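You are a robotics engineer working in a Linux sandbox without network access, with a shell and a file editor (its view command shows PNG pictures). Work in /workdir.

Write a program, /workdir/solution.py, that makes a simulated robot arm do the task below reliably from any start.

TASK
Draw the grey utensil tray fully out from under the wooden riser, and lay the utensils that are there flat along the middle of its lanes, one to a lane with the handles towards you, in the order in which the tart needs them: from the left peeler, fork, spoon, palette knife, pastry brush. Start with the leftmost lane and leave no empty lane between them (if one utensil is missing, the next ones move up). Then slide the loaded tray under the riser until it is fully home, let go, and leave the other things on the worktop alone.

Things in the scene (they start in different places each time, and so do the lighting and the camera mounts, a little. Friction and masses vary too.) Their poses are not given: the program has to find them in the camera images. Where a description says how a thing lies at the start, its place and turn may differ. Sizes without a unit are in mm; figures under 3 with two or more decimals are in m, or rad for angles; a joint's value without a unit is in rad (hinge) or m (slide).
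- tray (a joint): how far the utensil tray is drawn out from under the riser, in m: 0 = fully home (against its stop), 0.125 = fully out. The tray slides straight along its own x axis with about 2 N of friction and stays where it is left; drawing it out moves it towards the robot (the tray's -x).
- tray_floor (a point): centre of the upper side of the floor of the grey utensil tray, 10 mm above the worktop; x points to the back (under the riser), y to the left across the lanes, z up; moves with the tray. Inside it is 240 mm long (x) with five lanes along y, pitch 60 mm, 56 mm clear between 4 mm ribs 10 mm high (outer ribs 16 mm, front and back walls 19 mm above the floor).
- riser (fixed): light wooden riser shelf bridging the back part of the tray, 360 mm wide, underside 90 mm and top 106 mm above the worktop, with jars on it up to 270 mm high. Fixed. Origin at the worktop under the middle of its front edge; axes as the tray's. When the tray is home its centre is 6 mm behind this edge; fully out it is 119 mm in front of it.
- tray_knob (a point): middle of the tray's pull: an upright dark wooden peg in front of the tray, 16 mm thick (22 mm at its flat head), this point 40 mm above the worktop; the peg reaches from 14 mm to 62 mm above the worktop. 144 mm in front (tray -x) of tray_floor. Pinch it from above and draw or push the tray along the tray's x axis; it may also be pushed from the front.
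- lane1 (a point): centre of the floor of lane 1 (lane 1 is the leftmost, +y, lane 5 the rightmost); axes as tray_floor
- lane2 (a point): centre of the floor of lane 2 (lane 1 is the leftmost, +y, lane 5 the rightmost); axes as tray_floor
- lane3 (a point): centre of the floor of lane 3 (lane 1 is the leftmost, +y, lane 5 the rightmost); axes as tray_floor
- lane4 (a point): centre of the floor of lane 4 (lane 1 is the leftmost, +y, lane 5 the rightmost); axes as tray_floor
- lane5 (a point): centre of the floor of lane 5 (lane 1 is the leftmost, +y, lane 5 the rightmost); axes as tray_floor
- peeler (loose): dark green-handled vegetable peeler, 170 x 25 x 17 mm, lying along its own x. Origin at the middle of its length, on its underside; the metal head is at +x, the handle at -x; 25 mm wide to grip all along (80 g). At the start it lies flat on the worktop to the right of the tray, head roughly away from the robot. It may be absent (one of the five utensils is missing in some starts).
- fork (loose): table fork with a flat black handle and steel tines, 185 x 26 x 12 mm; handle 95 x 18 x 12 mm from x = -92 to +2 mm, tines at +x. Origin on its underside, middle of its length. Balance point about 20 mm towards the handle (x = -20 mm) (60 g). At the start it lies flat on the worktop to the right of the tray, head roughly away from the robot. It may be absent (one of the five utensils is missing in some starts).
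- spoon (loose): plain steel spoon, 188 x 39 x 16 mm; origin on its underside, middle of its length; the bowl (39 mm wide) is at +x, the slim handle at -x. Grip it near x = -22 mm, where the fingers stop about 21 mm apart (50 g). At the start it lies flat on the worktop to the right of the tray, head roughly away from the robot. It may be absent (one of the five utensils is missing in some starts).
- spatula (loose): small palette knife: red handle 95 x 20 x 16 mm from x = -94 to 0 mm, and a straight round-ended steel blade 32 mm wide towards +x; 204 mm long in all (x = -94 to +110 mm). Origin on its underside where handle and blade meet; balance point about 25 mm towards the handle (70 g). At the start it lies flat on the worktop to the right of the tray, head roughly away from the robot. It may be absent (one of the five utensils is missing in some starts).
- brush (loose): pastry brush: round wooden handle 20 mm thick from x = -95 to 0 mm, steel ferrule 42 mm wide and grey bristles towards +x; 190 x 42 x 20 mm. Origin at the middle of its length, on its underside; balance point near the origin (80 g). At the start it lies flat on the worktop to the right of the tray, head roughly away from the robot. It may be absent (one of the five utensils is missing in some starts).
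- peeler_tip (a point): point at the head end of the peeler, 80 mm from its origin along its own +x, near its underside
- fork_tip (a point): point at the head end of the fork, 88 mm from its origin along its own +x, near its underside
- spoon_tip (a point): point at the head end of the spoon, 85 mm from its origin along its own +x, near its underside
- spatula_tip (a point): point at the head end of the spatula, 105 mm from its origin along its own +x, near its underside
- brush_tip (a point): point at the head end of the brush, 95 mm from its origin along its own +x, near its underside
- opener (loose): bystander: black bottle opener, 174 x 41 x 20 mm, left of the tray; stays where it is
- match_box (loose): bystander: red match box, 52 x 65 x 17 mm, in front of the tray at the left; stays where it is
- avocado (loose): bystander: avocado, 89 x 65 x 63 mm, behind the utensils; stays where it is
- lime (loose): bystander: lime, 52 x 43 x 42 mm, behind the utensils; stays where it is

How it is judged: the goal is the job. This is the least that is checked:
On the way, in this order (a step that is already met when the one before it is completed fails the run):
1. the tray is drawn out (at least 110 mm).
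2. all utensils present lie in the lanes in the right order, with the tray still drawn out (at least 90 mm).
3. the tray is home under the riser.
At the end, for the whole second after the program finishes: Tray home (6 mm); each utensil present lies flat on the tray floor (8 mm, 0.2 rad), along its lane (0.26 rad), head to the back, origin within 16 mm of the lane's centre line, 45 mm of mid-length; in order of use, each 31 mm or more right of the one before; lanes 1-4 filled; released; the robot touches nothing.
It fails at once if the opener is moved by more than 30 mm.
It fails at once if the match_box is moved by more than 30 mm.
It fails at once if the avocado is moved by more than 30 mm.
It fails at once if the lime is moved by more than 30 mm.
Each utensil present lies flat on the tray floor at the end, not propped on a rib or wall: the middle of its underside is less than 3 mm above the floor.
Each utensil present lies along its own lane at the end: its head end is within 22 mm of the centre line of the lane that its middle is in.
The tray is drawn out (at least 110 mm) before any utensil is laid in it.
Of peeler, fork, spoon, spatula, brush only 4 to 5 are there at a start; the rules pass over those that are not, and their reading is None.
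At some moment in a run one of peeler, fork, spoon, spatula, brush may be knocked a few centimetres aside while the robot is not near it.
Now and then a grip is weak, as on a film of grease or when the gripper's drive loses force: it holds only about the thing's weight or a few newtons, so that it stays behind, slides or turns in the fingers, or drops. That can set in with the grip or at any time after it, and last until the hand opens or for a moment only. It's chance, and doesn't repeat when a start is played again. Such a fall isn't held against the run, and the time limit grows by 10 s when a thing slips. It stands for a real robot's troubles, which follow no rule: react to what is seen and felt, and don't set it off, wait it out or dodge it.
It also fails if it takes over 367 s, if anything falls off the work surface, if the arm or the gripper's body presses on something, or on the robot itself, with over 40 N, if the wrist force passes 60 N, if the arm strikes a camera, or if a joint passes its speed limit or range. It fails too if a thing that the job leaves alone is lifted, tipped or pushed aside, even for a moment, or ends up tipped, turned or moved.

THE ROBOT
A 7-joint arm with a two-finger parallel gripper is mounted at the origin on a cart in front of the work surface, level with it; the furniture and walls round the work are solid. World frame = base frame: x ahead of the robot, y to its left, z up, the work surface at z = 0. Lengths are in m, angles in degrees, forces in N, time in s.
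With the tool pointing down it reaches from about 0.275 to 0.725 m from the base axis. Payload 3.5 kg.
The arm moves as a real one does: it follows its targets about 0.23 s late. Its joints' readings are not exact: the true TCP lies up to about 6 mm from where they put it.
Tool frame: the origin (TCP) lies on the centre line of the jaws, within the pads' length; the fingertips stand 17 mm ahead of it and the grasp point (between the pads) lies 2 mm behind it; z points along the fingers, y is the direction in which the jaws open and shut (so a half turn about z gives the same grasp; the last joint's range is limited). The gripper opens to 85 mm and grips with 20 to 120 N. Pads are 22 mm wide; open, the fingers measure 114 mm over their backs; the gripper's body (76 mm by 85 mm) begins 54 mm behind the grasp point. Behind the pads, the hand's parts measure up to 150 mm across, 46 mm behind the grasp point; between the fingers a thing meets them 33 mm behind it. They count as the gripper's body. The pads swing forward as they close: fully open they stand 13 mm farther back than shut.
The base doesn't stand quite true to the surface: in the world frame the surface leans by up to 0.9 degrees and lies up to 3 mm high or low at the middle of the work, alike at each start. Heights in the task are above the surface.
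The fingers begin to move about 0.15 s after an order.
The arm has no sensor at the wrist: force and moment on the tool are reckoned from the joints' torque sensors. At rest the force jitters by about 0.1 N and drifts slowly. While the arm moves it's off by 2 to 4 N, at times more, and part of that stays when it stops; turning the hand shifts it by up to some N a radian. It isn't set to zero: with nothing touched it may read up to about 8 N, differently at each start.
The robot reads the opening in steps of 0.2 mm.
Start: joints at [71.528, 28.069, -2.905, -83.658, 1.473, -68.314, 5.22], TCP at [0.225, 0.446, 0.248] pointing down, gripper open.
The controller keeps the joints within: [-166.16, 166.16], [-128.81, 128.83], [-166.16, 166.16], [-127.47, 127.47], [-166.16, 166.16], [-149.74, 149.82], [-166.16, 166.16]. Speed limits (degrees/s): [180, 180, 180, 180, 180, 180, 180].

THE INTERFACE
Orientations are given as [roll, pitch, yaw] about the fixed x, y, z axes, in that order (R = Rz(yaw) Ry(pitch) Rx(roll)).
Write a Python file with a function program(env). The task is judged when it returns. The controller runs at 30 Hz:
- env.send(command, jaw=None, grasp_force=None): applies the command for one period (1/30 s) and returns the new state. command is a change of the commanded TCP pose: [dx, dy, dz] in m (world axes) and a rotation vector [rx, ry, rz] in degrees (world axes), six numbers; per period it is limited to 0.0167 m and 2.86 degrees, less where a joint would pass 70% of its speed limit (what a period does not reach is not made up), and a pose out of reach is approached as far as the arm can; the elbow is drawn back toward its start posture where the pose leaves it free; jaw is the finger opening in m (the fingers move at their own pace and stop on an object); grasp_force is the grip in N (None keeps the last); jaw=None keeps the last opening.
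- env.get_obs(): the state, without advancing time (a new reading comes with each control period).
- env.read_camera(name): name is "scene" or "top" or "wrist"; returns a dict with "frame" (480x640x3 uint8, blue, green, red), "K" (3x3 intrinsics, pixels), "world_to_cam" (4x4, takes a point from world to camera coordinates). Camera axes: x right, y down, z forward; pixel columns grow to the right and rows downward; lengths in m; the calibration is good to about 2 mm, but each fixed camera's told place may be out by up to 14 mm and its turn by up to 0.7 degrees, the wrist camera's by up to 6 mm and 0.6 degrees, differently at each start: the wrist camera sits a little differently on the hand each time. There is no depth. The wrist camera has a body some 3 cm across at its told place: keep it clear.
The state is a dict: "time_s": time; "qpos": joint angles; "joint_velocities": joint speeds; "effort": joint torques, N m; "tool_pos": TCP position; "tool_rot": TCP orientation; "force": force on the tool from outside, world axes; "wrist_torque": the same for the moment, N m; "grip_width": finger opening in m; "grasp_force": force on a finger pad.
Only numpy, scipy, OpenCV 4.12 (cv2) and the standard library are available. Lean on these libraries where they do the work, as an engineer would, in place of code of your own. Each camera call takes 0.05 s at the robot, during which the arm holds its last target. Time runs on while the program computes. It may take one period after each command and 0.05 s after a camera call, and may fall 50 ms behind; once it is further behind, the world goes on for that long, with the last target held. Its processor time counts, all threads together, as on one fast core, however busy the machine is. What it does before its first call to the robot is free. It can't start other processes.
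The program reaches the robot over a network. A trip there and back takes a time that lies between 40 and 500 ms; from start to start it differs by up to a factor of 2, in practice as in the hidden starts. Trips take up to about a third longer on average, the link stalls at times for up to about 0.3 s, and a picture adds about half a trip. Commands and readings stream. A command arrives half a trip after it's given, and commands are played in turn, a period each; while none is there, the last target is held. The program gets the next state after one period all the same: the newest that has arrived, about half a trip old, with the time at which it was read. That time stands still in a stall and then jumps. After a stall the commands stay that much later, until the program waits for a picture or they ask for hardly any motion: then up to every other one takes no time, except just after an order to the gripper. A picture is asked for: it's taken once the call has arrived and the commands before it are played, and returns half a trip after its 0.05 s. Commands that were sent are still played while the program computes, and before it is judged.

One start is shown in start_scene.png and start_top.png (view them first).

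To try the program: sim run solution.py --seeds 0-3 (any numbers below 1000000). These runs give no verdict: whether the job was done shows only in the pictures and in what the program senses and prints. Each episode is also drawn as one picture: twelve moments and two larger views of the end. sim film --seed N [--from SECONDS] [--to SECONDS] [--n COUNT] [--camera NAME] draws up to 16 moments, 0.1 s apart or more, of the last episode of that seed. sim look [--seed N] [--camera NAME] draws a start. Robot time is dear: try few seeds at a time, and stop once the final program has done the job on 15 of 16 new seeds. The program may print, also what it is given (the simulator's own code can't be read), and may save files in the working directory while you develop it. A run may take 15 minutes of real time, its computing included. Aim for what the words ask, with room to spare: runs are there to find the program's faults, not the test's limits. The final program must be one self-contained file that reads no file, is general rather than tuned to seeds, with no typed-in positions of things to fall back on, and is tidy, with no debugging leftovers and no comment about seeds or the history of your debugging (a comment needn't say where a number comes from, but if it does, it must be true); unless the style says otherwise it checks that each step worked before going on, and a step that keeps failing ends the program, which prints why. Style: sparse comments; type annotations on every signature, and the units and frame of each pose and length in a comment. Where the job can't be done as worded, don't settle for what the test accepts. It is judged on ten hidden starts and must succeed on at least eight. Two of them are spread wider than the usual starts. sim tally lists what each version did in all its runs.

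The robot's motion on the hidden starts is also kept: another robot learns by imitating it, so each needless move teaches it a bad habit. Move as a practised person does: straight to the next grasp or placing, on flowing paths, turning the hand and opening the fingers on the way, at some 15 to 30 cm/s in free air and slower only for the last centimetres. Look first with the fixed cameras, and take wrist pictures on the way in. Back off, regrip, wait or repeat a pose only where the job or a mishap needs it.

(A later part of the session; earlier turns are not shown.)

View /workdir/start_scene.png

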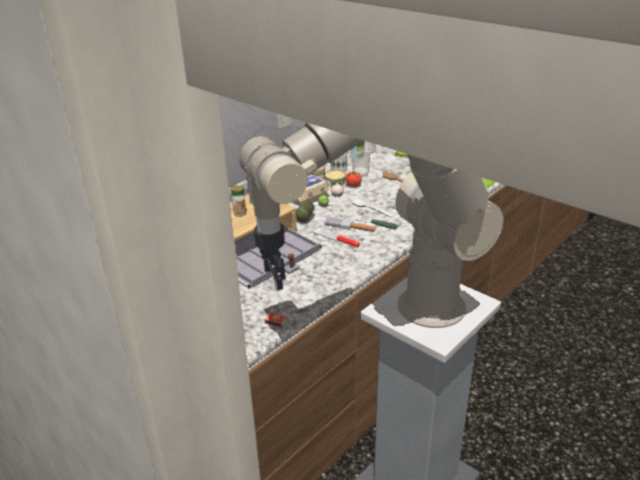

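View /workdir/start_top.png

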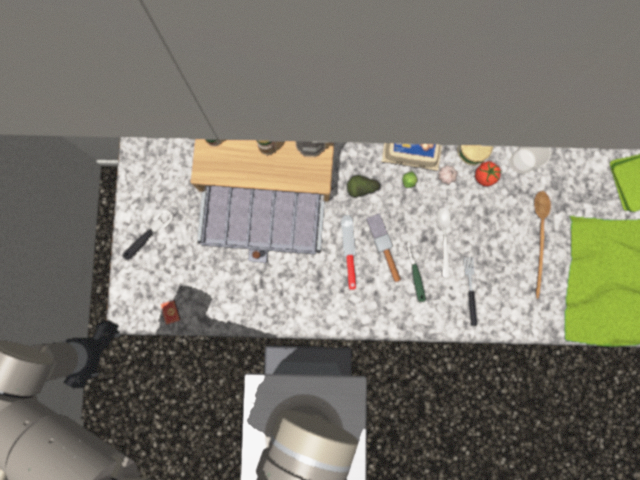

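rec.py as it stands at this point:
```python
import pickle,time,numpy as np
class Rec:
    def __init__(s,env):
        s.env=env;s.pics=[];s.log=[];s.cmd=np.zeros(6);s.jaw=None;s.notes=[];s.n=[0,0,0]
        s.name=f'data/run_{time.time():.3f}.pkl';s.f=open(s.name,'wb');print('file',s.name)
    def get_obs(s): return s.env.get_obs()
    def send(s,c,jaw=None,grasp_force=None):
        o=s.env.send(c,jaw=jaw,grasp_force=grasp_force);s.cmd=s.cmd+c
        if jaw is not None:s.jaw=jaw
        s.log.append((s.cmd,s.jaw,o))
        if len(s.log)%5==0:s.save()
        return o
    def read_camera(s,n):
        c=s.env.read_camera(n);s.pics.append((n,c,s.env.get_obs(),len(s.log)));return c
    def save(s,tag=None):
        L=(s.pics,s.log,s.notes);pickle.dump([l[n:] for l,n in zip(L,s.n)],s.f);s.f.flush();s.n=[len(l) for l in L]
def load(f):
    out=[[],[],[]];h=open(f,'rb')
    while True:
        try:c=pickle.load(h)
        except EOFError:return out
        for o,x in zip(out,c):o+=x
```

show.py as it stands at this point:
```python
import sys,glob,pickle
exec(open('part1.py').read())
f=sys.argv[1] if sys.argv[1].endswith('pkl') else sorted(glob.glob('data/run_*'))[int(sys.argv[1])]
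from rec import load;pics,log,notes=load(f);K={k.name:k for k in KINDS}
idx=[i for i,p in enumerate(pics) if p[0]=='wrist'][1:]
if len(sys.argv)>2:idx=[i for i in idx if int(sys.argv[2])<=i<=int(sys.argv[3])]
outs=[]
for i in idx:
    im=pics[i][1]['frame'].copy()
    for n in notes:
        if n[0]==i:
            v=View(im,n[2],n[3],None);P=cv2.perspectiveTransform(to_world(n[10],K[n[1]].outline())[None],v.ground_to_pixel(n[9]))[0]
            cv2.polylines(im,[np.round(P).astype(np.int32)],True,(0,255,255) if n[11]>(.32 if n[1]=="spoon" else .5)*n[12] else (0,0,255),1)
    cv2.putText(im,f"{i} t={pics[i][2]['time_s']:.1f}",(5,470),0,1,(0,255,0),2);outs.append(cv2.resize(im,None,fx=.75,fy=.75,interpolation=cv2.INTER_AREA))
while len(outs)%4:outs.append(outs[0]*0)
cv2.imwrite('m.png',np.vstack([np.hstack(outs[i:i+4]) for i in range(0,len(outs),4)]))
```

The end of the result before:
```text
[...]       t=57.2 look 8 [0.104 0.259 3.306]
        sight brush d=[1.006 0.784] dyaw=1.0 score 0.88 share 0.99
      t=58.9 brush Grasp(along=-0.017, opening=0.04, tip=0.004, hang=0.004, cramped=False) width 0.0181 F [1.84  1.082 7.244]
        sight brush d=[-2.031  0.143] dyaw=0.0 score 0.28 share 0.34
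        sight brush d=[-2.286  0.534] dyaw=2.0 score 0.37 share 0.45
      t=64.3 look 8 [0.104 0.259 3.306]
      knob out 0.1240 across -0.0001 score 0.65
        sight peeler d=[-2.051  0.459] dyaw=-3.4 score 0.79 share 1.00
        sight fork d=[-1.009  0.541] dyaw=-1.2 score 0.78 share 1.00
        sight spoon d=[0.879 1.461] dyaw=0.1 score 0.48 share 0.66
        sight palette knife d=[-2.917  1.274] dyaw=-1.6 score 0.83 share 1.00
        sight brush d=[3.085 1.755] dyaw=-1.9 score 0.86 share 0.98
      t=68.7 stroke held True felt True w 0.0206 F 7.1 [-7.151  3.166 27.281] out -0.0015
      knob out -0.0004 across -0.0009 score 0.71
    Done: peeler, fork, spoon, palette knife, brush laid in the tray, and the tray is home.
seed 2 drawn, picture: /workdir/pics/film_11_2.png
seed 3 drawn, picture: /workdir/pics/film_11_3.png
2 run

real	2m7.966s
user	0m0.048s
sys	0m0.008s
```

```bash
cd /workdir; python3 show.py 0
```

View /workdir/m.png

View /workdir/pics/film_11_3.png

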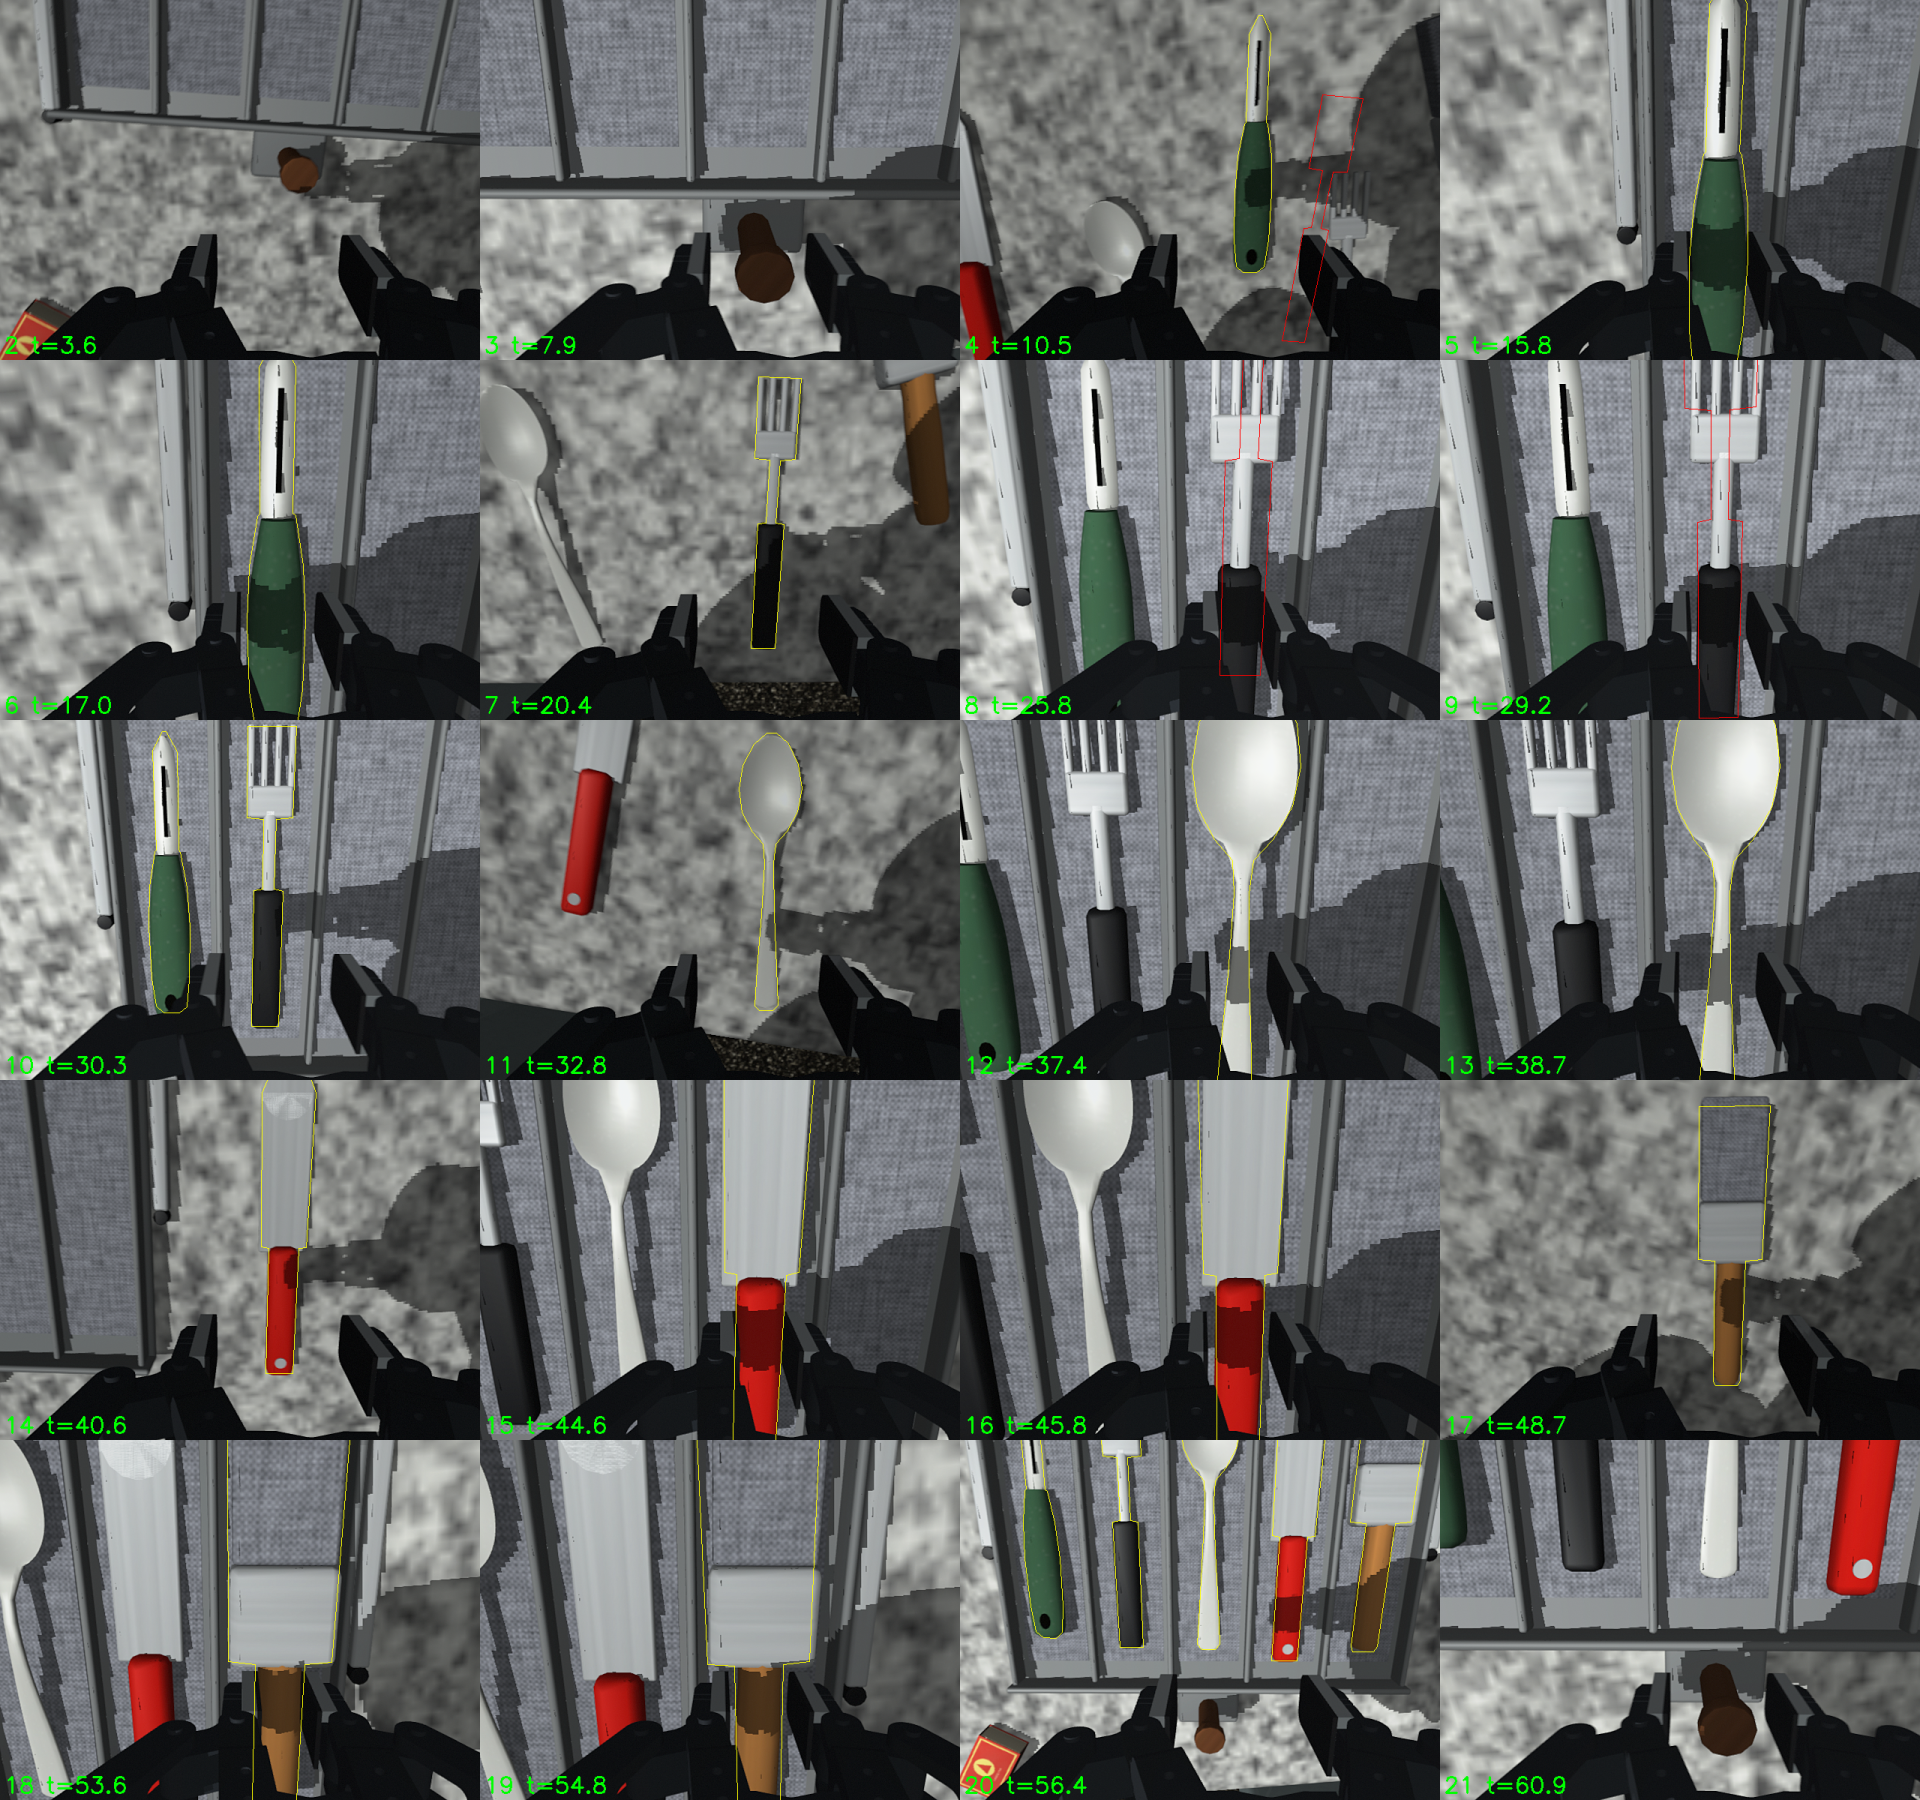

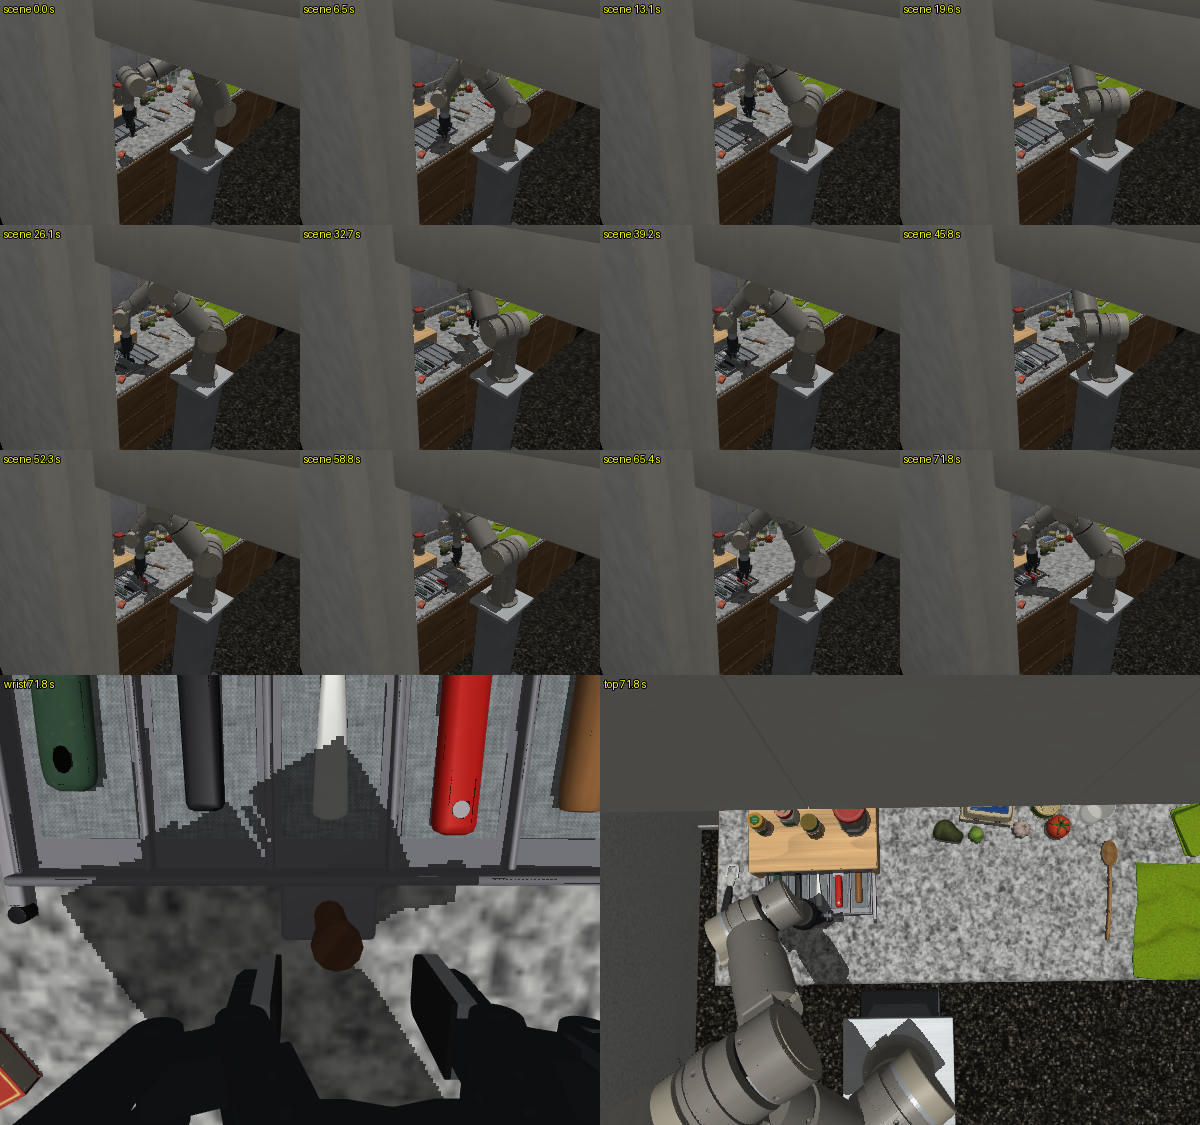

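```bash
cd /workdir; cat > pl.py <<'E'
import sys,glob,numpy as np,cv2
from rec import load
f=sys.argv[1] if sys.argv[1].endswith('pkl') else sorted(glob.glob('data/run_*'))[int(sys.argv[1])]
pics,log,notes=load(f)
t=np.array([l[2]['time_s'] for l in log]);P=np.array([l[2]['tool_pos'] for l in log]);F=np.array([l[2]['force'] for l in log]);C=np.array([l[0][:3] for l in log])+[.225,.446,.248]
w=np.array([l[2]['grip_width'] for l in log]);g=np.array([l[2]['grasp_force'] for l in log])
t0,t1=(float(sys.argv[2]),float(sys.argv[3])) if len(sys.argv)>2 else (0,t[-1])
u,i=np.unique(t,return_index=True);V=np.interp(t,u[2:-2],np.linalg.norm(P[i][4:]-P[i][:-4],axis=1)/(u[4:]-u[:-4]))
im=np.full((1200,1900,3),255,np.uint8)
def plot(row,ys,lo,hi,step,name):
    for v in np.arange(lo,hi+1e-9,step):
        y=int(row*300+290-(v-lo)/(hi-lo)*280);cv2.line(im,(40,y),(1900,y),(220,)*3);cv2.putText(im,f'{v:.3g}',(0,y),0,.4,0)
    for y,c in zip(ys,((0,0,255),(0,160,0),(255,0,0),(0,0,0))):
        m=(t>=t0)&(t<=t1);cv2.polylines(im,[np.int32(np.c_[40+(t[m]-t0)/(t1-t0)*1850,row*300+290-(y[m]-lo)/(hi-lo)*280])],False,c)
    cv2.putText(im,name,(50,row*300+20),0,.6,0)
for s in np.arange(np.ceil(t0),t1,1 if t1-t0<30 else 5):x=int(40+(s-t0)/(t1-t0)*1850);cv2.line(im,(x,0),(x,1200),(230,)*3);cv2.putText(im,f'{s:.0f}',(x,1198),0,.5,0)
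plot(0,(F-F[0]).T,-20,40,10,'force');plot(1,[P[:,2],C[:,2]],0,.2,.02,'z');plot(2,[V],0,.35,.05,'speed');plot(3,[w*1e3,g],0,60,10,'width, grip')
cv2.imwrite('m.png',im)
E
python3 pl.py 1; python3 - <<'E'
import glob,numpy as np
from rec import load
np.set_printoptions(precision=1,suppress=True,linewidth=200)
pics,log,notes=load(sorted(glob.glob('data/run_*'))[1])
for c,j,o in log[::2]:
    if 66<o['time_s']<70: print(round(o['time_s'],2),(c[:3]+[.225,.446,.248])*1e3,o['tool_pos']*1e3,o['force'],round(o['grip_width'],4),round(o['grasp_force']),o['tool_rot'])
E
```

View /workdir/m.png

```text
66.05 [310.5 224.9  52.7] [311.3 225.3  54.9] [ 3.5 -1.6  1.6] 0.044 0 [-180.    -0.     0.8]
66.12 [310.5 224.9  52.7] [311.4 225.4  54.3] [ 3.2 -1.6  0.8] 0.0357 0 [-180.    -0.     0.8]
66.16 [310.5 224.9  52.7] [311.4 225.4  54. ] [ 3.1 -1.6  0.9] 0.0295 0 [-180.    -0.     0.8]
66.26 [310.5 224.9  52.7] [311.3 224.7  53.9] [ 0.3 -5.6  8.3] 0.0206 21 [180.   -0.    0.8]
66.33 [310.9 224.9  52.7] [311.3 224.7  53.8] [ 2.4 -5.6 14.2] 0.0206 22 [180.   -0.    0.9]
66.39 [313.  224.9  52.7] [311.3 224.7  53.7] [ 3.6 -7.  16.6] 0.0206 22 [180.   -0.    0.9]
66.44 [318.1 225.   52.7] [311.3 224.7  53.7] [ 3.2 -6.2 17.7] 0.0206 22 [180.   -0.    0.9]
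66.5 [325.8 225.1  52.8] [311.3 224.7  53.7] [ 3.  -5.5 17.8] 0.0206 22 [-180.    -0.     0.8]
66.58 [334.4 225.2  52.9] [311.3 224.6  53.7] [ 2.7 -4.7 19.1] 0.0206 22 [-180.    -0.     0.8]
66.65 [343.  225.3  53. ] [311.3 224.6  53.7] [ 2.2 -3.6 20.3] 0.0206 22 [-180.    -0.     0.8]
66.72 [351.7 225.5  53. ] [311.3 224.6  53.6] [ 0.3 -3.9 23.5] 0.0206 22 [-180.    -0.     0.9]
66.79 [360.4 225.6  53.1] [312.2 224.6  53.6] [-0.9 -4.1 24.5] 0.0206 22 [-180.     0.     0.9]
66.82 [369.  225.7  53.2] [313.1 224.6  53.7] [-0.9 -3.7 23.3] 0.0206 22 [-180.     0.     0.8]
66.91 [377.7 225.9  53.3] [319.3 224.7  53.8] [-1.8 -2.2 18.4] 0.0206 22 [-180.     0.     0.7]
66.97 [386.4 226.   53.3] [326.  224.7  53.8] [-0.7 -3.2 20.3] 0.0206 22 [-180.     0.     0.7]
67.06 [395.  226.1  53.4] [335.4 224.8  53.9] [-1.1 -3.7 22.3] 0.0206 22 [-180.     0.     0.7]
67.12 [403.7 226.3  53.5] [343.6 224.9  54. ] [-0.8 -4.  21.9] 0.0206 22 [-180.     0.     0.7]
67.18 [412.3 226.4  53.6] [351.  225.   54.1] [-0.3 -4.1 22.9] 0.0206 22 [-180.    -0.     0.7]
67.23 [420.4 226.5  53.6] [357.4 225.1  54.1] [-0.5 -3.6 23.9] 0.0206 22 [-180.    -0.     0.7]
67.31 [426.8 226.6  53.7] [367.  225.2  54.2] [-1.3 -4.4 24.7] 0.0206 22 [-180.    -0.     0.7]
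67.36 [431.2 226.7  53.7] [373.5 225.2  54.3] [-1.7 -3.8 25.4] 0.0206 22 [-180.    -0.     0.7]
67.46 [434.  226.7  53.8] [386.5 225.4  54.4] [-2.2 -4.4 23.5] 0.0206 22 [-180.    -0.     0.7]
67.46 [435.8 226.7  53.8] [386.5 225.4  54.4] [-2.2 -4.4 23.5] 0.0206 22 [-180.    -0.     0.7]
67.46 [436.8 226.8  53.8] [386.5 225.4  54.4] [-2.2 -4.4 23.5] 0.0206 22 [-180.    -0.     0.7]
67.46 [437.  226.8  53.8] [386.5 225.4  54.4] [-2.2 -4.4 23.5] 0.0206 22 [-180.    -0.     0.7]
67.71 [437.  226.8  53.8] [417.7 225.7  54.7] [-0.5 -3.8 26. ] 0.0206 22 [-180.    -0.1    0.7]
67.77 [437.  226.8  53.8] [423.2 225.7  54.8] [ 0.1 -3.6 26. ] 0.0206 22 [-180.    -0.1    0.6]
67.86 [437.  226.8  53.8] [428.2 225.8  54.9] [-0.3 -3.6 25.9] 0.0206 22 [-180.    -0.1    0.6]
67.92 [437.  226.8  53.8] [429.7 225.8  54.9] [-1.  -3.3 25.8] 0.0206 22 [-180.    -0.1    0.7]
67.98 [437.  226.8  53.8] [431.3 225.8  54.9] [-1.4 -2.6 26.1] 0.0206 22 [-180.    -0.1    0.7]
68.06 [437.  226.8  53.8] [433.5 225.9  54.9] [-0.9 -2.2 25.5] 0.0206 22 [-180.    -0.1    0.7]
68.12 [437.  226.8  53.8] [435.1 225.9  54.9] [-0.5 -2.6 26.1] 0.0206 22 [-180.    -0.1    0.7]
68.17 [437.  226.8  53.8] [435.9 225.9  54.9] [-0.8 -2.4 27. ] 0.0206 22 [-180.    -0.1    0.7]
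68.26 [437.  226.8  53.8] [435.9 225.9  54.9] [-3.5 -2.5 30.4] 0.0206 22 [180.    0.    0.7]
68.31 [437.2 226.8  53.8] [436.  225.9  54.9] [-4.4 -2.4 31.2] 0.0206 22 [180.    0.1   0.7]
68.38 [437.7 226.8  53.8] [436.  225.9  54.9] [-5.2 -2.4 31.7] 0.0206 23 [180.    0.1   0.7]
68.45 [438.2 226.8  53.8] [436.  225.9  54.9] [-5.5 -2.4 32.7] 0.0206 23 [180.    0.1   0.7]
68.53 [438.6 226.8  53.8] [436.  225.9  54.8] [-6.  -2.3 33.8] 0.0206 23 [180.    0.1   0.8]
68.59 [439.1 226.8  53.8] [436.  225.9  54.8] [-6.4 -2.4 34.7] 0.0206 23 [180.    0.1   0.8]
68.63 [439.6 226.8  53.8] [436.  225.9  54.8] [-6.7 -2.4 35.2] 0.0206 23 [180.    0.1   0.8]
68.72 [439.8 226.8  53.8] [436.  225.9  54.8] [-7.  -2.4 36.3] 0.0206 23 [179.9   0.1   0.8]
68.79 [439.8 226.8  53.8] [436.  225.9  54.8] [-7.5 -2.3 37.4] 0.0206 23 [179.9   0.1   0.8]
68.85 [439.8 226.8  53.8] [436.  225.9  54.8] [-7.8 -2.  38.4] 0.0206 23 [179.9   0.1   0.8]
68.92 [439.8 226.8  53.8] [436.  225.9  54.7] [-8.7 -2.  39. ] 0.0206 23 [179.9   0.2   0.8]
68.98 [439.8 226.8  53.8] [436.  225.9  54.7] [-9.8 -2.  38.6] 0.0206 23 [179.9   0.2   0.8]
69.55 [439.8 226.8  54. ] [439.4 226.7  53.2] [ 2.6 -1.6  1. ] 0.044 0 [180.    0.1   0.8]
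69.65 [439.6 226.8  55.8] [439.7 226.8  53.4] [ 2.8 -1.7  1.2] 0.044 0 [180.    0.1   0.8]
69.72 [439.3 226.7  60.3] [439.8 226.9  53.4] [ 2.8 -1.6  0.9] 0.044 0 [180.    0.1   0.8]
69.79 [438.6 226.6  67.9] [439.9 226.9  53.4] [ 2.6 -1.5  1. ] 0.044 0 [180.    0.    0.8]
69.85 [437.8 226.4  77.7] [440.  226.9  53.4] [ 2.6 -1.6  1. ] 0.044 0 [180.    0.    0.8]
69.91 [436.9 226.2  88.3] [440.  226.9  53.5] [ 2.8 -1.5  1. ] 0.044 0 [180.    0.    0.8]
69.98 [436.1 226.1  98.2] [439.7 226.8  53.7] [ 2.5 -1.3  0.5] 0.044 0 [180.    0.1   0.8]
```

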